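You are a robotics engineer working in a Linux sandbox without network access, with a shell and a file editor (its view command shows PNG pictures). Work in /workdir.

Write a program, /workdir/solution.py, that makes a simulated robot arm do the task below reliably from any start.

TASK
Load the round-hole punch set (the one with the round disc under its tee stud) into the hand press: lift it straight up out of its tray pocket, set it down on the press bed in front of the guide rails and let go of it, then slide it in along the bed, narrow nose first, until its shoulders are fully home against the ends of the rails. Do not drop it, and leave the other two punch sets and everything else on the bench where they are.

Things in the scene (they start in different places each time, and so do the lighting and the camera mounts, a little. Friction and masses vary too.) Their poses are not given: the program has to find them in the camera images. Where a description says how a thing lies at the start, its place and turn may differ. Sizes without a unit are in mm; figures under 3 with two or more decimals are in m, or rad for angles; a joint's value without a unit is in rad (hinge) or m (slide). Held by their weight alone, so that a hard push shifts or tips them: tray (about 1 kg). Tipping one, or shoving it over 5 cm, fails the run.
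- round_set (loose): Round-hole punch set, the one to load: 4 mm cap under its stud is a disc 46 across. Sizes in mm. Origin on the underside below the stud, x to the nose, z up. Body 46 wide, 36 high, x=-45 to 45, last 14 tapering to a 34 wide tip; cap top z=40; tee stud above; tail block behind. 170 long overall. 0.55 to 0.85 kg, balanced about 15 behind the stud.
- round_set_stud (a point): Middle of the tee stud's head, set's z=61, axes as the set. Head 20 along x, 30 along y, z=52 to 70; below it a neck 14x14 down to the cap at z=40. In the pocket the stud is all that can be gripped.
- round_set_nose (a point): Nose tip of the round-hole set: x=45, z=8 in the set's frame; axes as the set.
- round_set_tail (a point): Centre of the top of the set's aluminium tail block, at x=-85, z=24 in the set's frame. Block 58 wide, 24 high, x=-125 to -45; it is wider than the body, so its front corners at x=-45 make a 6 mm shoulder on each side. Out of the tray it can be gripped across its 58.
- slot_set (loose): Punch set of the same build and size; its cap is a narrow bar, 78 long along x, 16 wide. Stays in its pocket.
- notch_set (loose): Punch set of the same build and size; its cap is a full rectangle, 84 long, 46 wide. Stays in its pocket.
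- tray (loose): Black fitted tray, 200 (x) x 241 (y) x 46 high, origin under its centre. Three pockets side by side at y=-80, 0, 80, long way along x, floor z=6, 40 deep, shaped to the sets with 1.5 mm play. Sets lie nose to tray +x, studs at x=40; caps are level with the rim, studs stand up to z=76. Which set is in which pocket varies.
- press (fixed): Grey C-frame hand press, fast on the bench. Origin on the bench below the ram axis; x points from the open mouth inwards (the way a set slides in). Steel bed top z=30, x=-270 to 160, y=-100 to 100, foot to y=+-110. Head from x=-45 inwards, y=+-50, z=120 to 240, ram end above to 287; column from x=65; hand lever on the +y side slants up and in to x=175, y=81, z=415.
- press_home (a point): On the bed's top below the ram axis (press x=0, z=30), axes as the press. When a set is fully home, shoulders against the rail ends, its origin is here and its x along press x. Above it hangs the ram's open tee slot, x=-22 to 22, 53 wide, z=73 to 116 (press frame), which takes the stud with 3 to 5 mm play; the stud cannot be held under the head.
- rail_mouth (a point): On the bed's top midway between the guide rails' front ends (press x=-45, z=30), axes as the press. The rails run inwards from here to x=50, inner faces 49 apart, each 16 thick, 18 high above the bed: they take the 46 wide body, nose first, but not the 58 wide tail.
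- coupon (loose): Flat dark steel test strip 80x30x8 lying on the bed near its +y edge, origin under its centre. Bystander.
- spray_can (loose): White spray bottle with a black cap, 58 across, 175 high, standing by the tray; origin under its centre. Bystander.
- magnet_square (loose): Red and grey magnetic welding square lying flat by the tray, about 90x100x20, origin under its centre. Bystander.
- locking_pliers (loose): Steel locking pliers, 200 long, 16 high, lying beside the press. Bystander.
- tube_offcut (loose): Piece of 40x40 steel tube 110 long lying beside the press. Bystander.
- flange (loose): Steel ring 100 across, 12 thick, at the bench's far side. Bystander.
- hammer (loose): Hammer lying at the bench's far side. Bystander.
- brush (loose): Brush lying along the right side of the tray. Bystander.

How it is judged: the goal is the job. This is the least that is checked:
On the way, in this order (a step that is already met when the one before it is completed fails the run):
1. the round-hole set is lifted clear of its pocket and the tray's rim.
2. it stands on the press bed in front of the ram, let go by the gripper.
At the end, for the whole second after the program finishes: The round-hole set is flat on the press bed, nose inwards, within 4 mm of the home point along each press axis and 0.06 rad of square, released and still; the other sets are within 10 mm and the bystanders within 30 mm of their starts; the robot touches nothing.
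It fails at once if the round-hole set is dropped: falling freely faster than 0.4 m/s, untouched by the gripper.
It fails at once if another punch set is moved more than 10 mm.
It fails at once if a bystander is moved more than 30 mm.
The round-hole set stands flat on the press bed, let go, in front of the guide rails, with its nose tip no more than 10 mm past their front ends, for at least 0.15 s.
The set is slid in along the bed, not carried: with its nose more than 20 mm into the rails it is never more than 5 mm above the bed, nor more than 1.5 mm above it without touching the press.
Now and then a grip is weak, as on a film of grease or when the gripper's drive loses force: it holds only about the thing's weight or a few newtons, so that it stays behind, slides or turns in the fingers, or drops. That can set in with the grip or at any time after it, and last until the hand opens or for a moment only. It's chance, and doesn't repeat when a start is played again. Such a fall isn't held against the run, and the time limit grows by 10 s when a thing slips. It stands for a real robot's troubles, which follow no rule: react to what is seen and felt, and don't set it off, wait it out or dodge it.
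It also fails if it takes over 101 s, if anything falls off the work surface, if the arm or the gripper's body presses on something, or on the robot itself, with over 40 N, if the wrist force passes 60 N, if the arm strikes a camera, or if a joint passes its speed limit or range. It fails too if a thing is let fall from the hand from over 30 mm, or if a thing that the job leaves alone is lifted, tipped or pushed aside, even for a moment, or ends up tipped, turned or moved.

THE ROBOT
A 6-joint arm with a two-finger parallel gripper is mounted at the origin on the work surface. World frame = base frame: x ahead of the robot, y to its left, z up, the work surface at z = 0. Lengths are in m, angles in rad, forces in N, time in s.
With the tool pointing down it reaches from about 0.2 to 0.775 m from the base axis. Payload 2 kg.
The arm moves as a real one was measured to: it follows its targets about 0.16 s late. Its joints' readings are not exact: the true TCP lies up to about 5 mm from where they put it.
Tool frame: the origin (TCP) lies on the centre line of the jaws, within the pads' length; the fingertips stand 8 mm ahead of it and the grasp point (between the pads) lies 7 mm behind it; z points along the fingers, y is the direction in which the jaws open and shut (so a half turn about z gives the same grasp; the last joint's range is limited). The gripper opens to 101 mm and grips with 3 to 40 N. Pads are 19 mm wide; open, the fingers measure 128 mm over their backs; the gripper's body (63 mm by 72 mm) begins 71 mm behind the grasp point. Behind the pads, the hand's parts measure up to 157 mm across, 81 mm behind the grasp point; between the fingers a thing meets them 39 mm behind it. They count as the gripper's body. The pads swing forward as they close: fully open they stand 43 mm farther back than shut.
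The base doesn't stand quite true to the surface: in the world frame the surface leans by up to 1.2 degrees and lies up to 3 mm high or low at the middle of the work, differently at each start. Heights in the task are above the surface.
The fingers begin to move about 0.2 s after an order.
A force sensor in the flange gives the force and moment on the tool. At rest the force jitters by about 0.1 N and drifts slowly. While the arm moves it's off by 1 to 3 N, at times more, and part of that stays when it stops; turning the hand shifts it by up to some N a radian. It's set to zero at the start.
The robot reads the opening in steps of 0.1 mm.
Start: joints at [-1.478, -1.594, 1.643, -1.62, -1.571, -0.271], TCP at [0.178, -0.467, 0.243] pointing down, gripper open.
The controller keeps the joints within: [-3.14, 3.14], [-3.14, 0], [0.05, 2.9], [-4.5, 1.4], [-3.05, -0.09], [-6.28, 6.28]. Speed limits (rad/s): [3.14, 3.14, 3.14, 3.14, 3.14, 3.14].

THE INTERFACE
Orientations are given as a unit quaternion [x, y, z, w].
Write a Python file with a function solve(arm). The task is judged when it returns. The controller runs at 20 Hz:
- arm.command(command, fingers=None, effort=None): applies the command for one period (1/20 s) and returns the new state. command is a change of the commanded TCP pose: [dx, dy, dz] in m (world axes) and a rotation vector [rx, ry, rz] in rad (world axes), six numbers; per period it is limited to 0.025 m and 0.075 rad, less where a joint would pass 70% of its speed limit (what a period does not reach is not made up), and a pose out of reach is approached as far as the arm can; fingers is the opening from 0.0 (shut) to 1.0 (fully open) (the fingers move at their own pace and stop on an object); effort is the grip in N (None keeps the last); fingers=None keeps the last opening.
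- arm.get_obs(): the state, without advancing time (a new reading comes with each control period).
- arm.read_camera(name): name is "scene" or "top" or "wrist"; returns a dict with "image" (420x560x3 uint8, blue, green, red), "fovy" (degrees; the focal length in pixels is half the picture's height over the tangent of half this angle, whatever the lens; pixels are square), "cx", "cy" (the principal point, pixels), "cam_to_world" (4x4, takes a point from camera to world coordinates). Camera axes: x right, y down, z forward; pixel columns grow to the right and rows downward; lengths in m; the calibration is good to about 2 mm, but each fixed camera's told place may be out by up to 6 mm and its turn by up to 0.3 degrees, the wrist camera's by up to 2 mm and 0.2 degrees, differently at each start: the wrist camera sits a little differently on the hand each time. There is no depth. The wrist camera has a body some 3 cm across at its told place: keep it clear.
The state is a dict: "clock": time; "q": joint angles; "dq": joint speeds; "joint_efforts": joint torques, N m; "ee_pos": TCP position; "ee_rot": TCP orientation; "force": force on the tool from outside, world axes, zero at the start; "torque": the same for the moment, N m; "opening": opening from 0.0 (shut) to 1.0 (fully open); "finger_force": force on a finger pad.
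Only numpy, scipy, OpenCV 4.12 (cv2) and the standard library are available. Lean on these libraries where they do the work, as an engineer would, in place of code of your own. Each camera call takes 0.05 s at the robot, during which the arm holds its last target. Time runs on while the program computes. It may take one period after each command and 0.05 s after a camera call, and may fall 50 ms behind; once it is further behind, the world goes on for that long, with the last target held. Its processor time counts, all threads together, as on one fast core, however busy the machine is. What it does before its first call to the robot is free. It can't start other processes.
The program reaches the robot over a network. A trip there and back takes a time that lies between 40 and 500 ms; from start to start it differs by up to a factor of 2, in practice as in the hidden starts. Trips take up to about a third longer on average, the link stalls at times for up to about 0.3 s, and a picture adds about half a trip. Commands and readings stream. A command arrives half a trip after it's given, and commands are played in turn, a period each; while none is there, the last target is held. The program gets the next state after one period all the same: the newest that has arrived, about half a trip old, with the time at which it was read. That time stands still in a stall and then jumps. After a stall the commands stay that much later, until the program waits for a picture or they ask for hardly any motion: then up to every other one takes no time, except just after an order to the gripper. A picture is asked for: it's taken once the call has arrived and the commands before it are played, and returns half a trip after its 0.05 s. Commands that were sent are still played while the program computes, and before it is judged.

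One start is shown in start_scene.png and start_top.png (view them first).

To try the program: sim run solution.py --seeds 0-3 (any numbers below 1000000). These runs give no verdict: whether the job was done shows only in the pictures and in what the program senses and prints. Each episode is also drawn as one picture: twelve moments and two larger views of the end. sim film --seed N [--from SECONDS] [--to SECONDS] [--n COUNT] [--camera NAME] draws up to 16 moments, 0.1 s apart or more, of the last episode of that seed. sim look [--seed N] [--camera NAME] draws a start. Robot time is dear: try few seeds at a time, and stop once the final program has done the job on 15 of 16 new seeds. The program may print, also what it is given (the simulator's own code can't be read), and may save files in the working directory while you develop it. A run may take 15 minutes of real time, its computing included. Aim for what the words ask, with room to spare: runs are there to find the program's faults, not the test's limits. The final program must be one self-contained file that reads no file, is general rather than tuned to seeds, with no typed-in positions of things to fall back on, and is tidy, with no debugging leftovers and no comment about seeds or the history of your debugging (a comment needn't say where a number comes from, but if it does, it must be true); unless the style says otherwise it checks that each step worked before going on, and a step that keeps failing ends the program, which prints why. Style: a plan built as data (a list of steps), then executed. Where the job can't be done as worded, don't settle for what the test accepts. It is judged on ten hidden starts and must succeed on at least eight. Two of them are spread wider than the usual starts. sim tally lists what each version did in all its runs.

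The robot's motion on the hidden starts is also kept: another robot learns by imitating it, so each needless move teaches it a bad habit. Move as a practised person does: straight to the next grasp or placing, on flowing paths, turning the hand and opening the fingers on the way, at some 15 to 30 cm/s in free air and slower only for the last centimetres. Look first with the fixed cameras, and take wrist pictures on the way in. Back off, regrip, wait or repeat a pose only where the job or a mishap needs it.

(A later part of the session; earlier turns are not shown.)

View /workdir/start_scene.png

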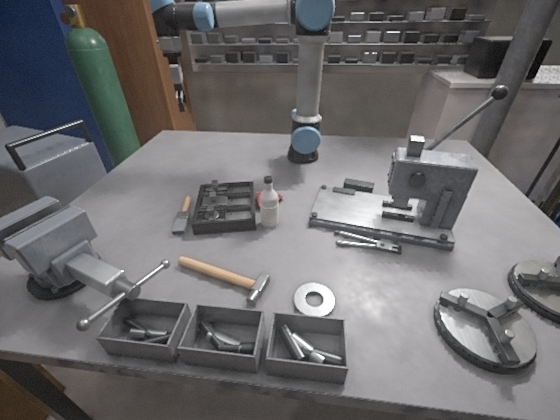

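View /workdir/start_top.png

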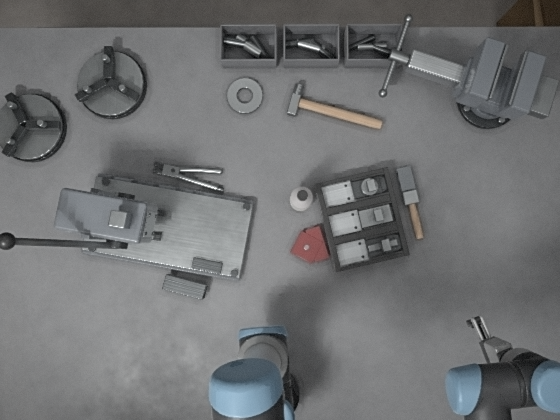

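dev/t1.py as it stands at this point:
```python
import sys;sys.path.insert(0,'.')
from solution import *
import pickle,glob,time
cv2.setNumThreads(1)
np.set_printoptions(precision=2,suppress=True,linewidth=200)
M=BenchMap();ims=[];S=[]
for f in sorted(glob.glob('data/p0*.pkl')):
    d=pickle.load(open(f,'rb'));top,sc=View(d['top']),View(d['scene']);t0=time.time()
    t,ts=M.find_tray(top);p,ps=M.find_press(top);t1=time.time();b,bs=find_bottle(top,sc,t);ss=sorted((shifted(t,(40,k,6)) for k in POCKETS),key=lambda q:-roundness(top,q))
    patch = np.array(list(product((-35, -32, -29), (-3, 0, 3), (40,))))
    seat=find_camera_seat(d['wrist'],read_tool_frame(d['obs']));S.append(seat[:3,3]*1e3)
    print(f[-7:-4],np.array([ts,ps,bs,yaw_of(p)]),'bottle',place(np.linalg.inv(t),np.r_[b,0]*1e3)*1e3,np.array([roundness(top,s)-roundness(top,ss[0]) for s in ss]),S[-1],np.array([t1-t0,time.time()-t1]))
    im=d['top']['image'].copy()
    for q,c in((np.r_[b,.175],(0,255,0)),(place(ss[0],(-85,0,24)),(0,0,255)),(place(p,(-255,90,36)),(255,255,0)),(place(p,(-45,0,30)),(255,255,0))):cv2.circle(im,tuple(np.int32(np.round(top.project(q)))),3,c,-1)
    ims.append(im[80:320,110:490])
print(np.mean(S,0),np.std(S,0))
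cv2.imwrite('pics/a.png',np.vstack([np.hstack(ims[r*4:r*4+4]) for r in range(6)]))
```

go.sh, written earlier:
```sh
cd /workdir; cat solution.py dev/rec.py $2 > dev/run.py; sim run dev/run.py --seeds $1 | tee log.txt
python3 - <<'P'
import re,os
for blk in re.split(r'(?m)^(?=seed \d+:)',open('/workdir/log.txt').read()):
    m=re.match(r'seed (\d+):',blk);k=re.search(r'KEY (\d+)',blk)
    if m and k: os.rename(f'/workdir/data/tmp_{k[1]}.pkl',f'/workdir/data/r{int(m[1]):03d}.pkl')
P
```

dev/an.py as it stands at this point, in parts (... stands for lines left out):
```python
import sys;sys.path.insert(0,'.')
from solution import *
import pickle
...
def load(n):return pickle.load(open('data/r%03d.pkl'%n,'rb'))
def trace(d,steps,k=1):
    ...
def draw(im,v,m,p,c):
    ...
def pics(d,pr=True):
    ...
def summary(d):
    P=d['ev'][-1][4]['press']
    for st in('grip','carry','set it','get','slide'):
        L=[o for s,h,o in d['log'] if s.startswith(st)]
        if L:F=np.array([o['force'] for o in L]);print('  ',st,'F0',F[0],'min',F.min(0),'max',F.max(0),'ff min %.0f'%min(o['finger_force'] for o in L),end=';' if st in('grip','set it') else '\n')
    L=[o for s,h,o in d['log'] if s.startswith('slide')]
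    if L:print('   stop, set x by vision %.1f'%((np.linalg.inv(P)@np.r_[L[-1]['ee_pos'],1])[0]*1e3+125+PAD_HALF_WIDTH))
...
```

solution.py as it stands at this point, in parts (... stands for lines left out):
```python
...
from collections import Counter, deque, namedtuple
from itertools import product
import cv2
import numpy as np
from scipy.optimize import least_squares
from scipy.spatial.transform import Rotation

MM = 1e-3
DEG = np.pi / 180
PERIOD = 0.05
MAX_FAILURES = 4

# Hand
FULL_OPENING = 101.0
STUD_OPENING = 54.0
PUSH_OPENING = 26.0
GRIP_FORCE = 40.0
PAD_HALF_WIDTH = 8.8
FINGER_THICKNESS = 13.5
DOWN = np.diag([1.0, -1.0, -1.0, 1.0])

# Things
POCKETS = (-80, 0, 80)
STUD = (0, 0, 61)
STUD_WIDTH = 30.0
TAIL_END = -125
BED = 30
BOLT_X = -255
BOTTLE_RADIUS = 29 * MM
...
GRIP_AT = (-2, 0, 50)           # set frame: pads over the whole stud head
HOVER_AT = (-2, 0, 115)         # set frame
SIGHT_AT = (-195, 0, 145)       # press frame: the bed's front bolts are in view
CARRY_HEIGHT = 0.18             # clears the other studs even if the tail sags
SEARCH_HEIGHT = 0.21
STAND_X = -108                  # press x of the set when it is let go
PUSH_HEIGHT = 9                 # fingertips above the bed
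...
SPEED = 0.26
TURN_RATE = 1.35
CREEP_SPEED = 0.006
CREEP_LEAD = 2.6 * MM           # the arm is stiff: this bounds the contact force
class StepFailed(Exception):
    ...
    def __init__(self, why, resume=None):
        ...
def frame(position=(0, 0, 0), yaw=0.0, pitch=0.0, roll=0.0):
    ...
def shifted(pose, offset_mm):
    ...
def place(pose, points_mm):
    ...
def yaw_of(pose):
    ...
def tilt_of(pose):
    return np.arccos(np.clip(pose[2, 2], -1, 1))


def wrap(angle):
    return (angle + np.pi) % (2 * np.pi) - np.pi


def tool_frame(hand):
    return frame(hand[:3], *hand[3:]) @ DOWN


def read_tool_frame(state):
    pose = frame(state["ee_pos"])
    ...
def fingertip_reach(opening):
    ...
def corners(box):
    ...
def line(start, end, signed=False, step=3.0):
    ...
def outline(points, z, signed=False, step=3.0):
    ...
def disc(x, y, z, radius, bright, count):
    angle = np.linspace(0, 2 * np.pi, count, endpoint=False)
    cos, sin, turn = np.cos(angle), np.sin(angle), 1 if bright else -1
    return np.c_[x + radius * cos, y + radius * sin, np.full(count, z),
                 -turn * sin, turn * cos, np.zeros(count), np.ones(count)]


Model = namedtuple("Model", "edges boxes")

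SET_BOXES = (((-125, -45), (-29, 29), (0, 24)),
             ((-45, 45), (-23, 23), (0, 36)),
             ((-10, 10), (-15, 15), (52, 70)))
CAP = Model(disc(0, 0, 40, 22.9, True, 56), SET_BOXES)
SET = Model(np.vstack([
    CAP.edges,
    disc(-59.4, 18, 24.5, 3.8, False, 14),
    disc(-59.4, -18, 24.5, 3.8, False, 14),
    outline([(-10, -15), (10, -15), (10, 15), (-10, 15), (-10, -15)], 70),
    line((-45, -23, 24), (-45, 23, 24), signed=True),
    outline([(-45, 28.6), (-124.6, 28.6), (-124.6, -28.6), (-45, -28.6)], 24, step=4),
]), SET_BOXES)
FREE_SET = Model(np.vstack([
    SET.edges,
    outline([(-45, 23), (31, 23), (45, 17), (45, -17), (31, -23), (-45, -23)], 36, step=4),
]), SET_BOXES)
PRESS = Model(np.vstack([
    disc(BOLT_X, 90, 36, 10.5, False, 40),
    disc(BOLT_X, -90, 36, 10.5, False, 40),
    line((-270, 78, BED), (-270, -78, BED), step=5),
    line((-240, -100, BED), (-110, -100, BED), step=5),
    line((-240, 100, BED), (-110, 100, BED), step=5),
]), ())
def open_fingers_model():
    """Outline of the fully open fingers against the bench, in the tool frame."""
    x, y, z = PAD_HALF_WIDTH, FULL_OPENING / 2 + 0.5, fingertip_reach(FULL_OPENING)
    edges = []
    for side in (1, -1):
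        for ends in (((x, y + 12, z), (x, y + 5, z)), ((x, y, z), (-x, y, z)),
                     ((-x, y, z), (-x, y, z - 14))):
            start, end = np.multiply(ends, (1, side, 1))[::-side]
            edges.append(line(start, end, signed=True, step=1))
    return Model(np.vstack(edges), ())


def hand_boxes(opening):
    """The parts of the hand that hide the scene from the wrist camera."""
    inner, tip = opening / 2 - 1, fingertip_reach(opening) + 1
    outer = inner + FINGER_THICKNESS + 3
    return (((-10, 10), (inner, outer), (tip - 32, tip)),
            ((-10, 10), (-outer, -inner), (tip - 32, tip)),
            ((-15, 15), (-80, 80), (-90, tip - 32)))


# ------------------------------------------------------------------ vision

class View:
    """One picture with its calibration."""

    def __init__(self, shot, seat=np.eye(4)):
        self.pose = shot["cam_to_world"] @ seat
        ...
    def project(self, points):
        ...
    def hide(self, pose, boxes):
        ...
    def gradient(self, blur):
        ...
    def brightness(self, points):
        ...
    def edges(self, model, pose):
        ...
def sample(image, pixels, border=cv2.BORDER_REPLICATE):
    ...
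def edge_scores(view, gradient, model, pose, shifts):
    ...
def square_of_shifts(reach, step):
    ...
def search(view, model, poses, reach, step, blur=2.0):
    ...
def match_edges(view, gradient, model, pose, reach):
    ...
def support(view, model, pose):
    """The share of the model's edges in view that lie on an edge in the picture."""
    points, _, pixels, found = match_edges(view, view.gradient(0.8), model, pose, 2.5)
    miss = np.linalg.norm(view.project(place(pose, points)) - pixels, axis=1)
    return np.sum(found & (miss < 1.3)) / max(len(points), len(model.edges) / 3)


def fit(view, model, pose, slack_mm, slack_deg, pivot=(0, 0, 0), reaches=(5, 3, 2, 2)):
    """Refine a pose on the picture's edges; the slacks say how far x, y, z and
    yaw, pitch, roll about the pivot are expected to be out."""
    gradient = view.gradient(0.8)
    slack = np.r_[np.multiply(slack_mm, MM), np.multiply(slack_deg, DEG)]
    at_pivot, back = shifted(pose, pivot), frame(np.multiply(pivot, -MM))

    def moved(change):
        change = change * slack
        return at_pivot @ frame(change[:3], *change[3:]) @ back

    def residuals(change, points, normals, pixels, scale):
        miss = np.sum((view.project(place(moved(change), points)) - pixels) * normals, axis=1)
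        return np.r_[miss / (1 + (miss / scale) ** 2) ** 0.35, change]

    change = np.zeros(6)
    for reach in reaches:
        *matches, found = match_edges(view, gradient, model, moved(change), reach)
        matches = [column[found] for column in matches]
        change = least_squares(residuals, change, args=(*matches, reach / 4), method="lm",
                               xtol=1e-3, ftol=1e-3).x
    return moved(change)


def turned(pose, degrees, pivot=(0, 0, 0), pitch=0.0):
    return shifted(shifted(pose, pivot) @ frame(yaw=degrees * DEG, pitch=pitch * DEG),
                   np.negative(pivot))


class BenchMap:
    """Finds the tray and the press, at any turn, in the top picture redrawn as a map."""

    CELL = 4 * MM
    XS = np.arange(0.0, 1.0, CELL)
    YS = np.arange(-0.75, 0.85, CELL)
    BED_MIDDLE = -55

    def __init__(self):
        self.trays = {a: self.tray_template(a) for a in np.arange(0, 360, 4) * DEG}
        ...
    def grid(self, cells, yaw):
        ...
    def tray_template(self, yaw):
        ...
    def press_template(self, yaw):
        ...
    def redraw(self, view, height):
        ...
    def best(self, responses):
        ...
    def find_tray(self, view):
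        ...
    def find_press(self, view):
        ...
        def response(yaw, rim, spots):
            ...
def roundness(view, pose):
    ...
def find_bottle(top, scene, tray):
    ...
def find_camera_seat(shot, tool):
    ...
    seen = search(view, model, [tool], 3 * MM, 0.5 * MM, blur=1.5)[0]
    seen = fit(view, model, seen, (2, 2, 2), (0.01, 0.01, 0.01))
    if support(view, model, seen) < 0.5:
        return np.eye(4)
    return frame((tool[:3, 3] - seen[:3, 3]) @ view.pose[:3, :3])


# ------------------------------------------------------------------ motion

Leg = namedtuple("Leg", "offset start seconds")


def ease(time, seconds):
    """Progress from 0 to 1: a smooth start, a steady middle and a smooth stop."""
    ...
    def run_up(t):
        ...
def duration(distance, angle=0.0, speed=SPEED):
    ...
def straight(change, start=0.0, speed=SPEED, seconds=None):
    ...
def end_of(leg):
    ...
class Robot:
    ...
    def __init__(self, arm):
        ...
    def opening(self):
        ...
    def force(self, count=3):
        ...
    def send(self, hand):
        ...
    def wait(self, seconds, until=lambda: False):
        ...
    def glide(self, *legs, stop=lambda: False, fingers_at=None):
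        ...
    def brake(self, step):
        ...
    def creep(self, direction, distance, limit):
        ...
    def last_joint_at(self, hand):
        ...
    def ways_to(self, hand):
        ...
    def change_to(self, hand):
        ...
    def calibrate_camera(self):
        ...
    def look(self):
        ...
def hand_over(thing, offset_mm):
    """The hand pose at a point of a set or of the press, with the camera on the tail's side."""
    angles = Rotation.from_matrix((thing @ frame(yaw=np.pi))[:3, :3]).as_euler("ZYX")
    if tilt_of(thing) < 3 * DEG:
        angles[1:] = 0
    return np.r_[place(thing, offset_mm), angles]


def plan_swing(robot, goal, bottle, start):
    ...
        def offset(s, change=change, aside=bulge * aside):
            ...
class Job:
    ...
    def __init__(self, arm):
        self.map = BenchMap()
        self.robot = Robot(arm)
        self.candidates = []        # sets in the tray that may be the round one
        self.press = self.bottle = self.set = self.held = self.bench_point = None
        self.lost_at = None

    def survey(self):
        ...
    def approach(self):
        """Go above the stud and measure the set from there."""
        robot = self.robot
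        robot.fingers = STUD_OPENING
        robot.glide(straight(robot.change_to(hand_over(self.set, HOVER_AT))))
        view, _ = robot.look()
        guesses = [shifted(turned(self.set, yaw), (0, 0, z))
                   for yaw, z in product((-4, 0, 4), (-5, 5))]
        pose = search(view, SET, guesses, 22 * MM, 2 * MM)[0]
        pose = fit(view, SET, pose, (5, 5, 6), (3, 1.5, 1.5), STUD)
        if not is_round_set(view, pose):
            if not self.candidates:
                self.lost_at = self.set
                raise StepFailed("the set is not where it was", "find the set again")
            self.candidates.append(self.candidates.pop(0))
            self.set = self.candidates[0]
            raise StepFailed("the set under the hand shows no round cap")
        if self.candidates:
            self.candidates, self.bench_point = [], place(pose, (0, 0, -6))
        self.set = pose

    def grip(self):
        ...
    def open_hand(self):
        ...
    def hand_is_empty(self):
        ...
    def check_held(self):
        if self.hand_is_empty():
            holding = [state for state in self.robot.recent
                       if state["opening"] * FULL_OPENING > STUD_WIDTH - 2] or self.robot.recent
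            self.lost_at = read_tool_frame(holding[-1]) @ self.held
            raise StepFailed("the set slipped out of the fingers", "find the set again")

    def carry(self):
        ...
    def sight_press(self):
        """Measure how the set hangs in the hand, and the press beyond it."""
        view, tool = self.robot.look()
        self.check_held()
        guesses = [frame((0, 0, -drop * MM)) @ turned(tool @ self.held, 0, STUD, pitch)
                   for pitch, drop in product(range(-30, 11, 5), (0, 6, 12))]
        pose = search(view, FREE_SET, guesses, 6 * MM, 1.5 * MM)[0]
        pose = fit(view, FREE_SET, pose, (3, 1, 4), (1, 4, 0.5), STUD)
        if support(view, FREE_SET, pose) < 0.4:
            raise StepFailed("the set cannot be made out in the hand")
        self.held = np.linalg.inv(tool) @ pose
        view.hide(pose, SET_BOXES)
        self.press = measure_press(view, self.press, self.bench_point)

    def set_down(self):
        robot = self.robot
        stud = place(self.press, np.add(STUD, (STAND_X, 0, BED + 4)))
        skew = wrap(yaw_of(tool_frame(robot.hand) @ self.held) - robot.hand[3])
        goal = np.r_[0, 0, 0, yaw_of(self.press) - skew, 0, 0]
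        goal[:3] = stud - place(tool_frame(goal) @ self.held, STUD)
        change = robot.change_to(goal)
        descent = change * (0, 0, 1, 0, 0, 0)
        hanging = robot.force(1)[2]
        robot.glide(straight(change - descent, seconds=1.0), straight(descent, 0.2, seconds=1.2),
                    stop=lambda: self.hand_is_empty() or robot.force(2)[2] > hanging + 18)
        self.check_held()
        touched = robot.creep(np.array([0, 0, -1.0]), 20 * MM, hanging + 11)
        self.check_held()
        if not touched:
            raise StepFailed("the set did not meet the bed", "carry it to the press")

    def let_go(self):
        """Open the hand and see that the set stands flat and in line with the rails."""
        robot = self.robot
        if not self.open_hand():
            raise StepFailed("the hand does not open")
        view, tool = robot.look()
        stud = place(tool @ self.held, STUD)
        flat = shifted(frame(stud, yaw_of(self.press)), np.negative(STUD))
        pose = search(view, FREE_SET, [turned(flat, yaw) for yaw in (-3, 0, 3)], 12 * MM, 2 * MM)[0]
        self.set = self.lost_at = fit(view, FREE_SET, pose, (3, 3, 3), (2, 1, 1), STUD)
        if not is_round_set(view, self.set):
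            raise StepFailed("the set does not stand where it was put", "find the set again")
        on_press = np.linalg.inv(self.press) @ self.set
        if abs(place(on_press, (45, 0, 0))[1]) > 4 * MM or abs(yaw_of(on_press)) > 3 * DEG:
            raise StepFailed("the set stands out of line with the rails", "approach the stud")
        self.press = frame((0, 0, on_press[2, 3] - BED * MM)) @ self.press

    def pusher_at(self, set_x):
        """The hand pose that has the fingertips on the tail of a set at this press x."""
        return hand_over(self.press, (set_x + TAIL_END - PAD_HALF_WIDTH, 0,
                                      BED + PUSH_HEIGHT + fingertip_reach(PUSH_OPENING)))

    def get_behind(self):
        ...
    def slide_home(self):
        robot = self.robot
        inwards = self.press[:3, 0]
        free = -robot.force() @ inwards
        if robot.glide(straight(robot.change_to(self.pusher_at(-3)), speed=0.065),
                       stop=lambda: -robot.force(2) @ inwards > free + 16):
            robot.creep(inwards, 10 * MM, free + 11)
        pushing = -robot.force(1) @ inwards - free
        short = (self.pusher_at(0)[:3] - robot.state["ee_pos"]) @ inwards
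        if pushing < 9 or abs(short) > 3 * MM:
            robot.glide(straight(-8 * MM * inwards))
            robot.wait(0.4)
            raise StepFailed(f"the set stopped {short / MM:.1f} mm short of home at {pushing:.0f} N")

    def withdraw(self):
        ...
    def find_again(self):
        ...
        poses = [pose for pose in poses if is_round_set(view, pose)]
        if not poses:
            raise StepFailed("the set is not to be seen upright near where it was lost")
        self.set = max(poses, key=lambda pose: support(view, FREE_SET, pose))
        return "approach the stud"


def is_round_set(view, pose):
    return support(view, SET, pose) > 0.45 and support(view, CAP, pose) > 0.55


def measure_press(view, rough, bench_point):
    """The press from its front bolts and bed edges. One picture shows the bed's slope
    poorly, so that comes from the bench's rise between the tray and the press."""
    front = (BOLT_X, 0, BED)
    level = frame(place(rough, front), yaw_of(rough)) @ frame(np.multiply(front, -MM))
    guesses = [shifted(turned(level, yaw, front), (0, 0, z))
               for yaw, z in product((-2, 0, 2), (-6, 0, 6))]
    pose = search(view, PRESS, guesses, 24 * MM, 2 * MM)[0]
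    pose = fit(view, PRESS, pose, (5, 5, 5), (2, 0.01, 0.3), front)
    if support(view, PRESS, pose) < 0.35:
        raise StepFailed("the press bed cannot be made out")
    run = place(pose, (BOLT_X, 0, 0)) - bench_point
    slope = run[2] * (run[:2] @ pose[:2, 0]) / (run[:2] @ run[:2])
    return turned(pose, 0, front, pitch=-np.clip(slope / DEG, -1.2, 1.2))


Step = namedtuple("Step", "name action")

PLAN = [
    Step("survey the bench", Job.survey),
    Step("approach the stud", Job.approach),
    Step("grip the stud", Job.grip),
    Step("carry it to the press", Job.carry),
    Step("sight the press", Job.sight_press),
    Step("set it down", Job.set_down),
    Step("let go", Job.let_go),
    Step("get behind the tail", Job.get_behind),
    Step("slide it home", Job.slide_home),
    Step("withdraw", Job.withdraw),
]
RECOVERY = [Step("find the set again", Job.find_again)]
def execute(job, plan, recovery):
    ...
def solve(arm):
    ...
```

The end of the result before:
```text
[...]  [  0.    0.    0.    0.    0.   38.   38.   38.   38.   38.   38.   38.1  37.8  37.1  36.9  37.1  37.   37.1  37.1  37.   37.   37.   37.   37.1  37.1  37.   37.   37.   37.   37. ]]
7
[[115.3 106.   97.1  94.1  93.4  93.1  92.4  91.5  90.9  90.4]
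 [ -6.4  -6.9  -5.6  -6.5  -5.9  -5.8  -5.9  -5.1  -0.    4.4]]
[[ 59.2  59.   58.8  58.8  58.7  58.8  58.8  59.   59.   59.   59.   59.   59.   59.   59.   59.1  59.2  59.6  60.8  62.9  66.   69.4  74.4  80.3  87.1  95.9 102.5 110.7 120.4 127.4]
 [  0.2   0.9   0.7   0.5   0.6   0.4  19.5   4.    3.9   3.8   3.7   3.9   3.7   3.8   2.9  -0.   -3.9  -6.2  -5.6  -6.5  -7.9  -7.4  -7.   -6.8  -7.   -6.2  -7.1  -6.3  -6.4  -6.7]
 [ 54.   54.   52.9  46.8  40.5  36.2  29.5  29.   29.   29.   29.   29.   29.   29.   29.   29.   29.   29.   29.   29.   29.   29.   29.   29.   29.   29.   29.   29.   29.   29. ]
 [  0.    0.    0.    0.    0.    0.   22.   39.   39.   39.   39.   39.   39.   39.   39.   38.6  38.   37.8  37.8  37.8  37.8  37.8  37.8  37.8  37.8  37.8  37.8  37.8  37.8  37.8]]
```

```bash
cd /workdir; python3 -c "
import sys;sys.path.insert(0,'dev')
from an import *
o=[]
for n,ks in ((6,(1,2)),(8,(1,)),(3,(1,)),(7,(1,)),(5,(2,))):
  p=pics(load(n),False)
  o+=[cv2.resize(p[k][60:320,210:400],None,fx=3,fy=3,interpolation=cv2.INTER_NEAREST) for k in ks]
cv2.imwrite('pics/a.png',np.vstack([np.hstack(o[:3]),np.hstack(o[3:])]))
"
```

View /workdir/pics/a.png

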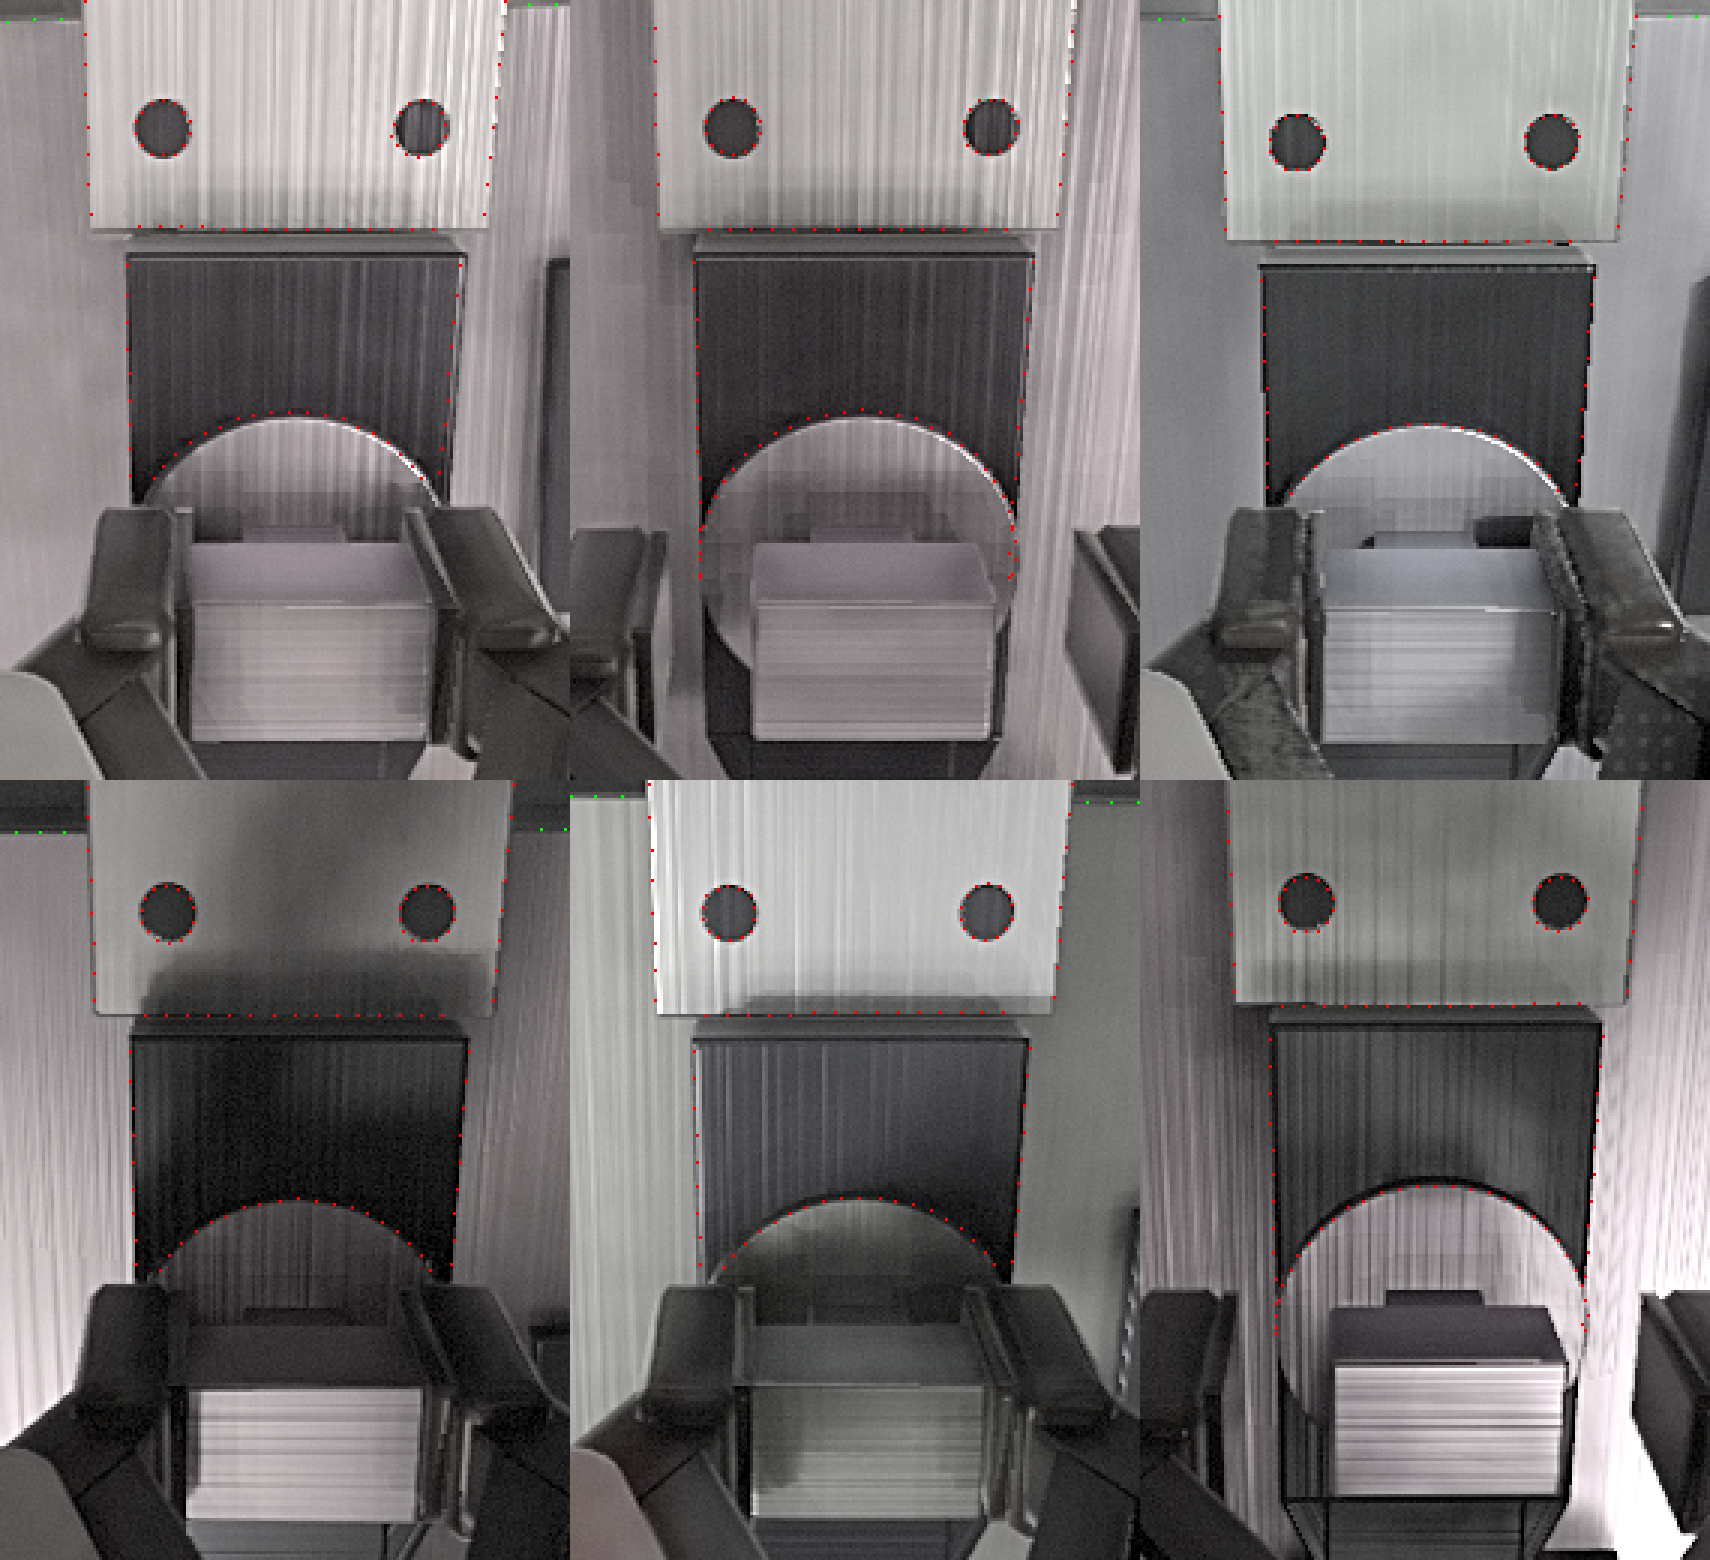

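```bash
cd /workdir; python3 - <<'E'
s=open('solution.py').read()
a=s.index('def hand_boxes');b=s.index('# ------------------------------------------------------------------ vision')
s=s[:a]+'''def hand_boxes(opening):
    """The parts of the hand that hide the scene from the wrist camera."""
    inner, tip = opening / 2 + 1.5, fingertip_reach(opening)
    boxes = [((-15, 15), (-60, 60), (-120, -75))]
    for side in (1, -1):
        boxes += [((-9, 9), (side * inner, side * (inner + FINGER_THICKNESS)), (tip - 32, tip)),
                  ((-12, 12), (side * inner, side * 65), (-75, tip - 32))]
    return boxes


'''+s[b:]
s=s.replace('''        return np.r_[miss / (1 + (miss / scale) ** 2) ** 0.35, change]''','''        return np.r_[2 * miss / (1 + (miss / scale) ** 2) ** 0.35, change]''')
s=s.replace('''        change = least_squares(residuals, change, args=(*matches, reach / 4), method="lm",
                               xtol=1e-3, ftol=1e-3).x''','''        change = least_squares(residuals, change, args=(*matches, reach / 3), x_scale=1.0,
                               ftol=1e-3, max_nfev=8).x''')
s=s.replace("reaches=(5, 3, 2, 2)","reaches=(5, 4, 3, 2)").replace("3.8, False","3.9, False")
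s=s.replace('''    line((-45, -23, 24), (-45, 23, 24), signed=True),
''','''    line((-45, -23, 24), (-45, 23, 24), signed=True),
    line((-45, -23, 36), (-45, 23, 36), signed=True),
''')
s=s.replace('''        guesses = [shifted(turned(self.set, yaw), (0, 0, z))
                   for yaw, z in product((-4, 0, 4), (-5, 5))]
        pose = search(view, SET, guesses, 22 * MM, 2 * MM)[0]
        pose = fit(view, SET, pose, (5, 5, 6), (3, 1.5, 1.5), STUD)
''','''        pose = measure_set(view, self.set)
''')
s=s.replace('''        guesses = [frame((0, 0, -drop * MM)) @ turned(tool @ self.held, 0, STUD, pitch)
                   for pitch, drop in product(range(-30, 11, 5), (0, 6, 12))]
        pose = search(view, FREE_SET, guesses, 6 * MM, 1.5 * MM)[0]
        pose = fit(view, FREE_SET, pose, (3, 1, 4), (1, 4, 0.5), STUD)
''','''        pose = measure_held_set(view, tool @ self.held)
''')
s=s.replace('''        pose = search(view, FREE_SET, [turned(flat, yaw) for yaw in (-3, 0, 3)], 12 * MM, 2 * MM)[0]
        self.set = self.lost_at = fit(view, FREE_SET, pose, (3, 3, 3), (2, 1, 1), STUD)
        if not is_round_set(view, self.set):''','''        self.set = self.lost_at = measure_set(view, flat, FREE_SET, reach=12 * MM)
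        if support(view, FREE_SET, self.set) < 0.5:''')
a=s.index('def is_round_set');b=s.index('Step = namedtuple')
blk=s[a:b];s=s[:a]+s[b:]
blk='''def measure_set(view, rough, model=SET, reach=22 * MM):
    guesses = [shifted(turned(rough, yaw), (0, 0, z)) for yaw, z in product((-4, 0, 4), (-6, 0, 6))]
    pose = search(view, model, guesses, reach, 2 * MM)[0]
    return fit(view, model, pose, (5, 5, 6), (3, 1, 1), STUD)


def measure_held_set(view, as_gripped):
    """The set in the hand, where it may have slid down or let its tail sag."""
    guesses = [frame((0, 0, -drop * MM)) @ turned(as_gripped, 0, STUD, pitch)
               for pitch, drop in product(range(-30, 11, 5), (0, 6, 12))]
    starts = [as_gripped] + search(view, FREE_SET, guesses, 6 * MM, 1.5 * MM)[:2]
    poses = [fit(view, FREE_SET, pose, (3, 1, 4), (1, 3, 0.5), STUD) for pose in starts]
    return max(poses, key=lambda pose: support(view, FREE_SET, pose))


'''+blk
k=s.index('# ------------------------------------------------------------------ motion')
s=s[:k]+blk+s[k:]
open('solution.py','w').write(s)
E
cat > dev/off.py <<'E'
import sys;sys.path.insert(0,'dev')
from an import *
import time
for n in map(int,sys.argv[1:]):
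    d=load(n);print('seed',n)
    for name,t,k,pre,post in d['ev']:
        st,nn,c,o=d['pics'][k-1]
        if st!=name or nn!='wrist' or name[:4] in('surv','find'):continue
        v=View(c,d['seat']);tool=c['cam_to_world']@np.linalg.inv(d['cam']);v.hide(tool,hand_boxes(o['opening']*101));t0=time.time()
        if name[:4]=='appr':
            s=post['set']=measure_set(v,pre['set']);print('  appr',sh(s),'%.2f %.2f'%(support(v,SET,s),support(v,CAP,s)),'%.2fs'%(time.time()-t0));S=s
        if name[:4]=='sigh':
            g=[h for st,h,o in d['log'] if st[:4]=='grip' and o['clock']<t][-1];exp=np.linalg.inv(tool_frame(g))@S
            s=measure_held_set(v,tool@pre['held']);post['held']=H=np.linalg.inv(tool)@s;a=support(v,FREE_SET,s);v.hide(s,SET_BOXES);P=post['press']=measure_press(v,pre['press'],pre['bench_point'])
            print('  held-exp',sh(np.linalg.inv(exp)@H),'%.2f %.2f'%(a,support(v,PRESS,P)),'%.2fs'%(time.time()-t0))
        if name[:4]=='let ':
            flat=shifted(frame(place(tool@H,STUD),yaw_of(P)),np.negative(STUD));s=post['set']=measure_set(v,flat,FREE_SET,.012)
            L=[o for st,h,o in d['log'] if st[:4]=='slid']
            print('  let',sh(np.linalg.inv(P)@s),'touch z %.1f'%((np.linalg.inv(P)@flat)[2,3]*1e3),'%.2f'%support(v,FREE_SET,s),'stop %.1f'%((np.linalg.inv(P)@np.r_[L[-1]['ee_pos'],1])[0]*1e3+133.8) if L else '')
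E
python3 dev/off.py 2 3 4 5 6 7 8; python3 dev/t1.py | tail -1
```

```text
seed 2
  appr [ 540.7 -322.8    2.7 -110.4    1.2   -0.7] 0.89 1.00 0.09s
  held-exp [-1.5 -0.3 -2.9 -0.2  3.3 -0.3] 0.83 0.68 0.17s
  let [-109.    -1.2   30.6   -0.1    0.1   -1.6] touch z 26.5 0.79 stop -0.7
seed 3
  appr [ 619.7 -239.7    5.9  -84.9    0.4    0.4] 0.92 1.00 0.08s
  held-exp [ 0.5  0.2 -0.5 -0.1 -0.4 -0. ] 0.91 0.78 0.16s
  let [-108.3   -1.    32.9   -0.3   -1.6   -1.7] touch z 32.5 0.87 stop -1.2
seed 4
  appr [ 412.9 -147.3   10.2 -110.8    1.5   -0.8] 0.92 0.85 0.07s
  held-exp [ 1.1 -0.4  2.1 -0.2 -2.2 -0.4] 0.97 0.83 0.17s
  let [-107.1   -0.4   32.5    0.3   -0.7    0. ] touch z 32.5 0.92 stop -2.1
seed 5
  appr [ 458.1 -219.6    3.5 -100.7    1.7   -1.6] 0.89 0.98 0.08s
  held-exp [ 0.1 -0.   0.7 -0.  -0.1 -0.2] 0.88 0.79 0.17s
  let [-107.9   -1.3   30.8   -0.    -0.2   -2.1] touch z 30.6 0.79 stop -1.1
seed 6
  appr [ 407.2 -355.7    7.3  -95.9    2.8   -1.6] 0.91 0.76 0.09s
  held-exp [ 0.3  0.2  1.6  0.3 -0.8  0.7] 0.90 0.77 0.16s
  let [-110.8    0.5   30.5    0.5   -0.4    0.2] touch z 28.5 0.84 stop -1.7
  appr [415.9 251.1  33.8  95.5   1.9   0.2] 0.94 0.78 0.08s
  held-exp [ 0.5  0.1  1.8  0.1 -1.3  0. ] 0.92 0.80 0.17s
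  let [-108.3    0.2   32.7   -0.2   -0.6    0.1] touch z 31.1 0.83 stop -1.7
seed 7
  appr [ 617.1 -249.2    5.5 -103.2    1.8   -0.4] 0.95 0.98 0.07s
  held-exp [ 0.7 -0.2  1.6 -0.1 -1.4 -0.2] 0.91 0.79 0.17s
  let [-108.6   -0.9   32.     0.2   -1.    -0.5] touch z 32.5 0.84 stop -1.5
seed 8
  appr [ 495.6 -355.1    6.2  -74.6    1.4   -0.7] 0.90 0.81 0.10s
  held-exp [ 1.5  0.   2.2  0.1 -2.3 -0. ] 0.91 0.73 0.18s
  let [-109.8   -1.1   31.4   -0.    -0.9   -0.5] touch z 31.2 0.86 stop -0.7
[-0.58 -0.5  -0.13] [0.71 0.83 0.85]
```

```bash
cd /workdir; cat > dev/res.py <<'E'
import sys;sys.path.insert(0,'dev')
from an import *
np.set_printoptions(precision=2)
G=dict(disc_back=(e:=CAP.edges)[e[:,0]<-12],disc_l=e[(e[:,1]>14)],disc_r=e[(e[:,1]<-14)])
for n,y in(('l',18),('r',-18)):
    e=disc(-59.4,y,24.5,3.9,False,16);G['scr%s_b'%n]=e[e[:,0]<-62];G['scr%s_f'%n]=e[e[:,0]>-57];G['scr%s_+'%n]=e[e[:,1]>y+2.5];G['scr%s_-'%n]=e[e[:,1]<y-2.5]
G.update(stud_f=line((10,-15,70),(10,15,70)),stud_b=line((-10,-15,70),(-10,15,70)),stud_lo=line((-10,-15,52),(-10,15,52)),stud_l=line((10,15,70),(-10,15,70)),stud_r=line((10,-15,70),(-10,-15,70)),
 j24=line((-45,-23,24),(-45,23,24),True),j36=line((-45,-23,36),(-45,23,36),True),tail_l=line((-45,28.6,24),(-100,28.6,24)),tail_r=line((-45,-28.6,24),(-100,-28.6,24)),body_l=line((-10,23,36),(-45,23,36)),body_r=line((-10,-23,36),(-45,-23,36)))
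R={}
for n in map(int,sys.argv[1:]):
    d=load(n)
    for name,t,k,pre,post in d['ev']:
        st,nn,c,o=d['pics'][k-1]
        if st!=name or nn!='wrist' or name[:4] in('surv','find'):continue
        v=View(c,d['seat']);tool=c['cam_to_world']@np.linalg.inv(d['cam']);v.hide(tool,hand_boxes(o['opening']*101))
        s=tool@post['held'] if name[:4]=='sigh' else post['set'];s=shifted(frame(place(s,(-40,0,30)),yaw_of(s)),(40,0,-30));m=SET if name[:4]=='appr' else FREE_SET
        s=measure_set(v,s,m,.004);s=shifted(frame(place(s,(-40,0,30)),yaw_of(s)),(40,0,-30));s=fit(v,m,s,(5,5,6),(3,.01,.01))
        g=v.gradient(.8)
        for key,e in G.items():
            P,N,U,f=match_edges(v,g,Model(e,SET_BOXES),s,3)
            if f.sum()>1:
                P,N,U=P[f],N[f],U[f];u=v.project(place(s,P));r=((U-u)*N).sum(1);ax=np.argmax(abs(N).mean(0))
                J=((v.project(place(s,P+np.eye(3)[1-ax]))-u)*N).sum(1);R.setdefault(key,{}).setdefault(name[:4]=='appr',[]).append(np.median(r/J))
for k,v in R.items():print('%10s'%k,*['%s %.2f +- %.2f (%d)'%('tray' if a else 'free',np.mean(x),np.std(x),len(x)) for a,x in v.items()])
E
python3 dev/res.py 2 3 4 5 6 7 8
```

```text
 disc_back tray 0.23 +- 0.13 (8) free 0.28 +- 0.23 (16)
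    disc_l tray 0.14 +- 0.12 (8) free -0.20 +- 0.39 (16)
    disc_r tray -0.09 +- 0.12 (8) free 0.15 +- 0.35 (16)
    scrl_b tray -0.02 +- 0.08 (8) free -0.02 +- 0.08 (16)
    scrl_f tray -0.29 +- 0.11 (8) free -0.20 +- 0.10 (16)
    scrl_+ tray -0.13 +- 0.13 (8) free -0.16 +- 0.17 (16)
    scrl_- tray 0.21 +- 0.12 (8) free 0.05 +- 0.15 (16)
    scrr_b tray -0.16 +- 0.05 (8) free -0.21 +- 0.09 (16)
    scrr_f tray -0.13 +- 0.08 (8) free -0.09 +- 0.10 (16)
    scrr_+ tray -0.02 +- 0.15 (8) free 0.02 +- 0.11 (16)
    scrr_- tray 0.05 +- 0.10 (8) free 0.02 +- 0.12 (16)
    stud_f tray -0.17 +- 0.16 (8) free -0.18 +- 0.19 (14)
    stud_b tray 0.80 +- 0.26 (8) free 0.34 +- 0.37 (15)
   stud_lo tray 0.48 +- 0.47 (8) free 0.79 +- 0.24 (15)
    stud_l tray -0.40 +- 0.27 (8) free -0.24 +- 0.20 (5)
    stud_r tray 0.41 +- 0.37 (8) free 0.32 +- 0.39 (8)
       j24 tray -0.47 +- 0.10 (8) free -0.29 +- 0.29 (16)
    tail_l tray -0.28 +- 0.10 (8) free -0.31 +- 0.23 (16)
    tail_r tray 0.19 +- 0.06 (8) free 0.16 +- 0.16 (16)
    body_l tray -0.59 +- 0.12 (8) free 0.05 +- 0.11 (16)
    body_r tray 0.28 +- 0.46 (7) free -0.07 +- 0.11 (15)
       j36 free 0.10 +- 0.13 (16) tray 0.17 +- 0.09 (7)
```

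```bash
cd /workdir; python3 - <<'E'
s=open('solution.py').read()
a=s.index('CAP = Model');b=s.index('FREE_SET = ')
s=s[:a]+'''# Chamfers put the edges that show a few tenths inside the nominal sizes.
CAP = Model(disc(0, 0, 40, 22.75, True, 56), SET_BOXES)
SET = Model(np.vstack([
    CAP.edges,
    disc(-59.55, 18, 24.5, 3.85, False, 14),
    disc(-59.55, -18, 24.5, 3.85, False, 14),
    outline([(-9.4, -14.6), (9.8, -14.6), (9.8, 14.6), (-9.4, 14.6), (-9.4, -14.6)], 70),
    line((-45.3, -23, 24), (-45.3, 23, 24), signed=True),
    line((-44.9, -23, 36), (-44.9, 23, 36), signed=True),
    outline([(-45, 28.4), (-124.4, 28.4), (-124.4, -28.4), (-45, -28.4)], 24, step=4),
]), SET_BOXES)
'''+s[b:]
a=s.index('def measure_set');b=s.index('def is_round_set')
s=s[:a]+'''def measure_set(view, rough, model=SET, reach=22 * MM):
    """A set that lies within reach of a rough pose."""
    tilt = 3.0
    if tilt_of(rough) < LEVEL:
        rough, tilt = levelled(rough, STUD), 0.3
    guesses = [shifted(turned(rough, yaw), (0, 0, z)) for yaw, z in product((-4, 0, 4), (-6, 0, 6))]
    pose = search(view, model, guesses, reach, 2 * MM)[0]
    return fit(view, model, pose, (5, 5, 6), (3, tilt, tilt), STUD)


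def measure_held_set(view, as_gripped):
    """The set in the hand: as it was gripped, unless it has plainly slid or let its tail sag."""
    firm = fit(view, FREE_SET, as_gripped, (3, 1, 3), (1, 0.5, 0.3), STUD)
    if support(view, FREE_SET, firm) > 0.8:
        return firm
    guesses = [frame((0, 0, -drop * MM)) @ turned(as_gripped, 0, STUD, pitch)
               for pitch, drop in product(range(-35, 11, 5), (0, 6, 12, 18))]
    poses = [fit(view, FREE_SET, pose, (3, 1, 4), (1, 3, 0.5), STUD)
             for pose in search(view, FREE_SET, guesses, 7.5 * MM, 1.5 * MM)[:4]]
    return max([firm] + poses, key=lambda pose: support(view, FREE_SET, pose) + 0.05 * (pose is firm))


'''+s[b:]
s=s.replace('''def tool_frame(hand):''','''def turned(pose, degrees, pivot=(0, 0, 0), pitch=0.0):
    return shifted(shifted(pose, pivot) @ frame(yaw=degrees * DEG, pitch=pitch * DEG),
                   np.negative(pivot))


def levelled(pose, pivot):
    return shifted(frame(place(pose, pivot), yaw_of(pose)), np.negative(pivot))


def tool_frame(hand):''',1)
a=s.rindex('def turned');b=s.index('class BenchMap');s=s[:a]+s[b:]
s=s.replace("tilt_of(thing) < 3 * DEG","tilt_of(thing) < LEVEL").replace("MAX_FAILURES = 4\n","MAX_FAILURES = 4\nLEVEL = 4 * DEG                 # a set that seems to lean less than this lies flat\n")
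s=s.replace("    level = frame(place(rough, front), yaw_of(rough)) @ frame(np.multiply(front, -MM))\n","").replace("turned(level, yaw, front)","turned(levelled(rough, front), yaw, front)")
s=s.replace('''        stud = place(tool @ self.held, STUD)
        flat = shifted(frame(stud, yaw_of(self.press)), np.negative(STUD))
''','''        flat = levelled(tool @ self.held, STUD)
''')
open('solution.py','w').write(s)
E
sed -i "s/tool@pre\['held'\]/tool@exp/" dev/off.py; python3 dev/off.py 2 3 4 5 6 7 8
```

```text
seed 2
  appr [ 540.8 -323.5    5.2 -110.3   -0.2   -0.1] 0.89 1.00 0.10s
  held-exp [-0.2 -0.1 -2.3 -0.   1.2 -0.1] 0.93 0.68 0.11s
  let [-108.9   -0.6   30.4   -0.     0.1   -0.6] touch z 29.7 0.91 stop -0.7
seed 3
  appr [ 619.6 -240.1    7.5  -85.    -0.5    0.5] 0.92 1.00 0.09s
  held-exp [-0.2  0.4 -1.6  0.1  0.8  0.1] 0.91 0.78 0.10s
  let [-108.7   -0.5   33.1   -0.1   -1.2   -0.8] touch z 32.9 0.90 stop -1.2
seed 4
  appr [ 412.9 -148.1   13.6 -110.6   -0.4   -0.1] 0.98 1.00 0.06s
  held-exp [ 0.4 -0.4 -1.3 -0.1 -0.3 -0.4] 0.98 0.83 0.10s
  let [-107.1   -0.5   32.7    0.3   -0.7   -0.2] touch z 32.6 0.90 stop -2.1
seed 5
  appr [ 458.8 -220.5    5.5 -100.5    0.1   -0.3] 0.89 1.00 0.08s
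  held-exp [-0.2  0.4 -2.1  0.2  1.   0.1] 0.97 0.79 0.10s
  let [-108.1   -0.9   30.9    0.1    0.2   -1.2] touch z 30.0 0.83 stop -1.1
seed 6
  appr [ 408.  -357.1   11.9  -95.5   -0.1   -0.4] 0.96 1.00 0.09s
  held-exp [ 0.4 -0.7 -0.5 -0.2 -0.5 -0.4] 0.99 0.77 0.10s
  let [-111.     0.1   30.8    0.4   -0.4   -0.3] touch z 31.0 0.92 stop -1.7
  appr [416.1 251.9  37.6  95.4  -0.2   0.1] 0.97 0.93 0.08s
  held-exp [ 0.3  0.2 -0.3  0.  -0.7 -0. ] 0.97 0.80 0.10s
  let [-108.4    0.2   32.9   -0.3   -0.7    0.1] touch z 32.8 0.93 stop -1.7
seed 7
  appr [ 617.  -249.9    8.8 -103.3   -0.1    0.1] 0.96 0.98 0.07s
  held-exp [-0.   0.1 -1.6 -0.   0.5  0. ] 0.89 0.79 0.10s
  let [-108.7   -0.6   32.     0.2   -0.9    0. ] touch z 32.5 0.87 stop -1.5
seed 8
  appr [ 496.2 -355.6    9.4  -74.3   -0.3   -0. ] 0.97 1.00 0.09s
  held-exp [ 0.7 -0.2 -0.9 -0.1 -0.6 -0.2] 0.97 0.73 0.09s
  let [-109.9   -0.9   31.6    0.    -0.7   -0.1] touch z 31.5 0.94 stop -0.7
```

```bash
cd /workdir; python3 - <<'E'
s=open('solution.py').read()
s=s.replace("90, 36, 10.5","90, 35, 10.5").replace("line((-270, 78, BED), (-270, -78, BED)","line((-269.7, 78, BED), (-269.7, -78, BED)")
s=s.replace("line((-240, -100, BED), (-110, -100, BED)","line((-240, -99.7, BED), (-110, -99.7, BED)").replace("line((-240, 100, BED), (-110, 100, BED)","line((-240, 99.7, BED), (-110, 99.7, BED)")
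s=s.replace("# Chamfers put the edges that show a few tenths inside the nominal sizes.\n","").replace("SET_BOXES = ((","# The edges that show in a picture lie a few tenths inside the nominal sizes.\nSET_BOXES = ((")
s=s.replace("PAD_HALF_WIDTH = 8.8\n","FINGER_HALF_WIDTH = 9.8\n").replace("x, y, z = PAD_HALF_WIDTH, FULL","x, y, z = 8.8, FULL").replace("TAIL_END - PAD_HALF_WIDTH","TAIL_END - FINGER_HALF_WIDTH")
s=s.replace("BED + 4)))","BED + 5)))").replace("abs(short) > 3 * MM","abs(short) > 3.5 * MM")
s=s.replace('''            raise StepFailed("the set slipped out of the fingers", "find the set again")''','''            if np.linalg.norm((self.lost_at - self.set)[:2, 3]) < 10 * MM:
                raise StepFailed("the set stayed behind", "approach the stud")
            raise StepFailed("the set slipped out of the fingers", "find the set again")''')
open('solution.py','w').write(s)
E
sed -i 's/125+PAD_HALF_WIDTH/125+FINGER_HALF_WIDTH/' dev/an.py; sed -i 's/133.8/134.8/' dev/off.py;python3 dev/off.py 2 3 4 5 6 7 8 | grep let
cat > dev/weak.py <<'E'
_W={'983318':(2.0,99,3),'971444':(0.0,99,3),'443450':(1.3,99,3),'850612':(1.6,.25,3),'626023':(3.0,99,3),'361447':(1.5,99,3),'853560':(0.6,99,3)}
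def _meddle(s,f,e):
    t0,dur,ef=_W['%06d'%int(s.pics[0][2]['cam_to_world'][2,3]*1e9%1e6)]
    if s.step.startswith('carry') or hasattr(s,'n'): s.n=getattr(s,'n',0)+1
    if hasattr(s,'n') and f>0: s.done=True
    if hasattr(s,'n') and not hasattr(s,'done') and t0<=s.n*.05<t0+dur: e=ef
    return f,e
E
bash dev/go.sh 2-4 dev/weak.py;  python3 dev/an.py 2 3 4
```

```text
  let [-108.7   -0.5   29.1    0.     0.2   -0.5] touch z 28.4 0.91 stop 0.6
  let [-108.5   -0.3   32.     0.    -1.    -0.7] touch z 31.7 0.89 stop 0.0
  let [-107.    -0.5   31.5    0.3   -0.6   -0. ] touch z 31.4 0.90 stop -1.0
  let [-108.    -0.9   29.4    0.1    0.4   -1.2] touch z 28.6 0.83 stop 0.2
  let [-110.9    0.2   29.9    0.4   -0.3   -0.2] touch z 30.1 0.92 stop -0.5
  let [-108.2   -0.3   29.    -0.2   -0.4   -0.1] touch z 29.0 0.93 stop -0.4
  let [-108.6   -0.5   30.8    0.3   -0.8    0.2] touch z 31.3 0.87 stop -0.3
  let [-109.8   -0.9   30.5    0.1   -0.6   -0. ] touch z 30.4 0.94 stop 0.5
seed 2: ran (23.55 s, 0.69 s of it while the program computed)
  peaks (forces smoothed over 0.04 s; joint_speed as a share of its limit): {'wrist_N': 17.57, 'joint_speed': 0.36}
  printed:
    The round-hole set is home.
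    KEY 983318 survey@0.0 approach@4.3 grip@6.1 carry@10.2 sight@10.7 set@13.2 let@14.3 get@15.9 slide@20.1 withdraw@21.3
seed 3: ran (23.99 s, 0.72 s of it while the program computed)
  peaks (forces smoothed over 0.04 s; joint_speed as a share of its limit): {'wrist_N': 23.33, 'joint_speed': 0.48}
  printed:
    The round-hole set is home.
    KEY 971444 survey@0.0 approach@4.7 grip@6.5 carry@11.4 sight@11.8 set@14.0 let@15.0 get@16.7 slide@20.5 withdraw@21.7
seed 4: ran (22.93 s, 0.74 s of it while the program computed)
  peaks (forces smoothed over 0.04 s; joint_speed as a share of its limit): {'wrist_N': 16.57, 'joint_speed': 0.56}
  printed:
    The round-hole set is home.
    KEY 443450 survey@0.0 approach@4.8 grip@6.5 carry@10.0 sight@10.5 set@12.5 let@13.7 get@15.3 slide@19.3 withdraw@20.5
seed 2 drawn, picture: /workdir/pics/film_37_2.png
seed 3 drawn, picture: /workdir/pics/film_37_3.png
seed 4 drawn, picture: /workdir/pics/film_37_4.png
3 run
seed 2
  approach [-3.2 -1.5 -0.7  1.7 -0.2 -0.1] sup 0.89 1.00
  sight: held [ 23.4  -0.6 -53.   -0.1 -20.6  -0.6] sup 0.97 0.73 rough err [-3.  -6.2 -7.7 -0.   0.7 -0.1]
  let go [-108.3   -0.2   29.5   -0.1   -0.3   -0.5] sup 0.88 0.82
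   grip F0 [-1.8  2.1  0.7] min [-2.9  1.5 -0.9] max [-1.2  2.6  3.2] ff min 0;   carry F0 [-2.7  2.5  4.4] min [-4.4 -3.2 -9.6] max [-0.1  2.9  4.4] ff min 5
   set it F0 [-0.1 -1.2 -7.7] min [-3.6 -2.4 -8.1] max [0.2 0.7 7.8] ff min 4;   get F0 [ 0.2 -0.7 -0.2] min [-1.8 -1.5 -0.8] max [0.3 0.7 1.4] ff min 0
   slide F0 [-0.2 -1.1  0.2] min [ -1.4 -14.6  -0.8] max [1.5 0.  3. ] ff min 0
   stop, set x by vision 0.5
seed 3
  approach [-5.1  0.4  1.6 -1.  -0.5  0.4] sup 0.92 1.00
  sight: held [ 24.8  -0.7 -49.8   0.1 -20.9  -0.7] sup 0.95 0.82 rough err [-11.4  -0.9   0.8  -0.9  -0.2   0.2]
  let go [-107.5   -1.    32.2   -0.3   -1.2   -0.8] sup 0.91 0.78
   grip F0 [-3.  -1.4 -0.3] min [-4.9 -2.5 -1.3] max [-1.6  1.4  9. ] ff min 0;   carry F0 [-3.2 -0.8  4. ] min [-3.9 -3.5 -9.2] max [0.6 0.5 4.2] ff min 0
   set it F0 [ 0.3 -1.1 -7.2] min [-2.8 -3.  -7.8] max [ 1.8 -0.1  6.1] ff min 4;   get F0 [-0.4 -0.9 -0.9] min [-0.4 -1.9 -2.6] max [1.5 0.1 0.3] ff min 0
   slide F0 [ 0.6 -2.   0.1] min [ -7.6 -14.6  -1.4] max [ 1.2 -0.2  8.4] ff min 0
   stop, set x by vision -0.2
seed 4
  approach [ 0.5  6.8  7.7  1.4 -0.4 -0.1] sup 0.99 1.00
  sight: held [ 26.9  -0.7 -54.8  -0.1 -23.3  -0.7] sup 0.93 0.82 rough err [-4.8  0.3 -2.3 -1.4 -0.5  0.1]
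  let go [-108.5    0.2   31.7    0.1   -0.5    0.2] sup 0.92 0.80
   grip F0 [6.9 1.5 0.7] min [ 2.2  1.2 -0.6] max [ 7.5  4.9 20.7] ff min 0;   carry F0 [6.9 2.  6.8] min [ -0.3  -2.4 -11.4] max [8.8 5.1 7.1] ff min 4
   set it F0 [-0.4  1.1 -6.5] min [-2.4 -0.3 -7.5] max [0.6 1.9 7.4] ff min 3;   get F0 [0.  1.4 0.6] min [-0.8 -0.1 -0.9] max [1.2 2.2 1.4] ff min 0
   slide F0 [0.5 1.6 0.5] min [ -0.8 -12.5  -0.4] max [5.2 1.6 3. ] ff min 0
   stop, set x by vision -0.9
```

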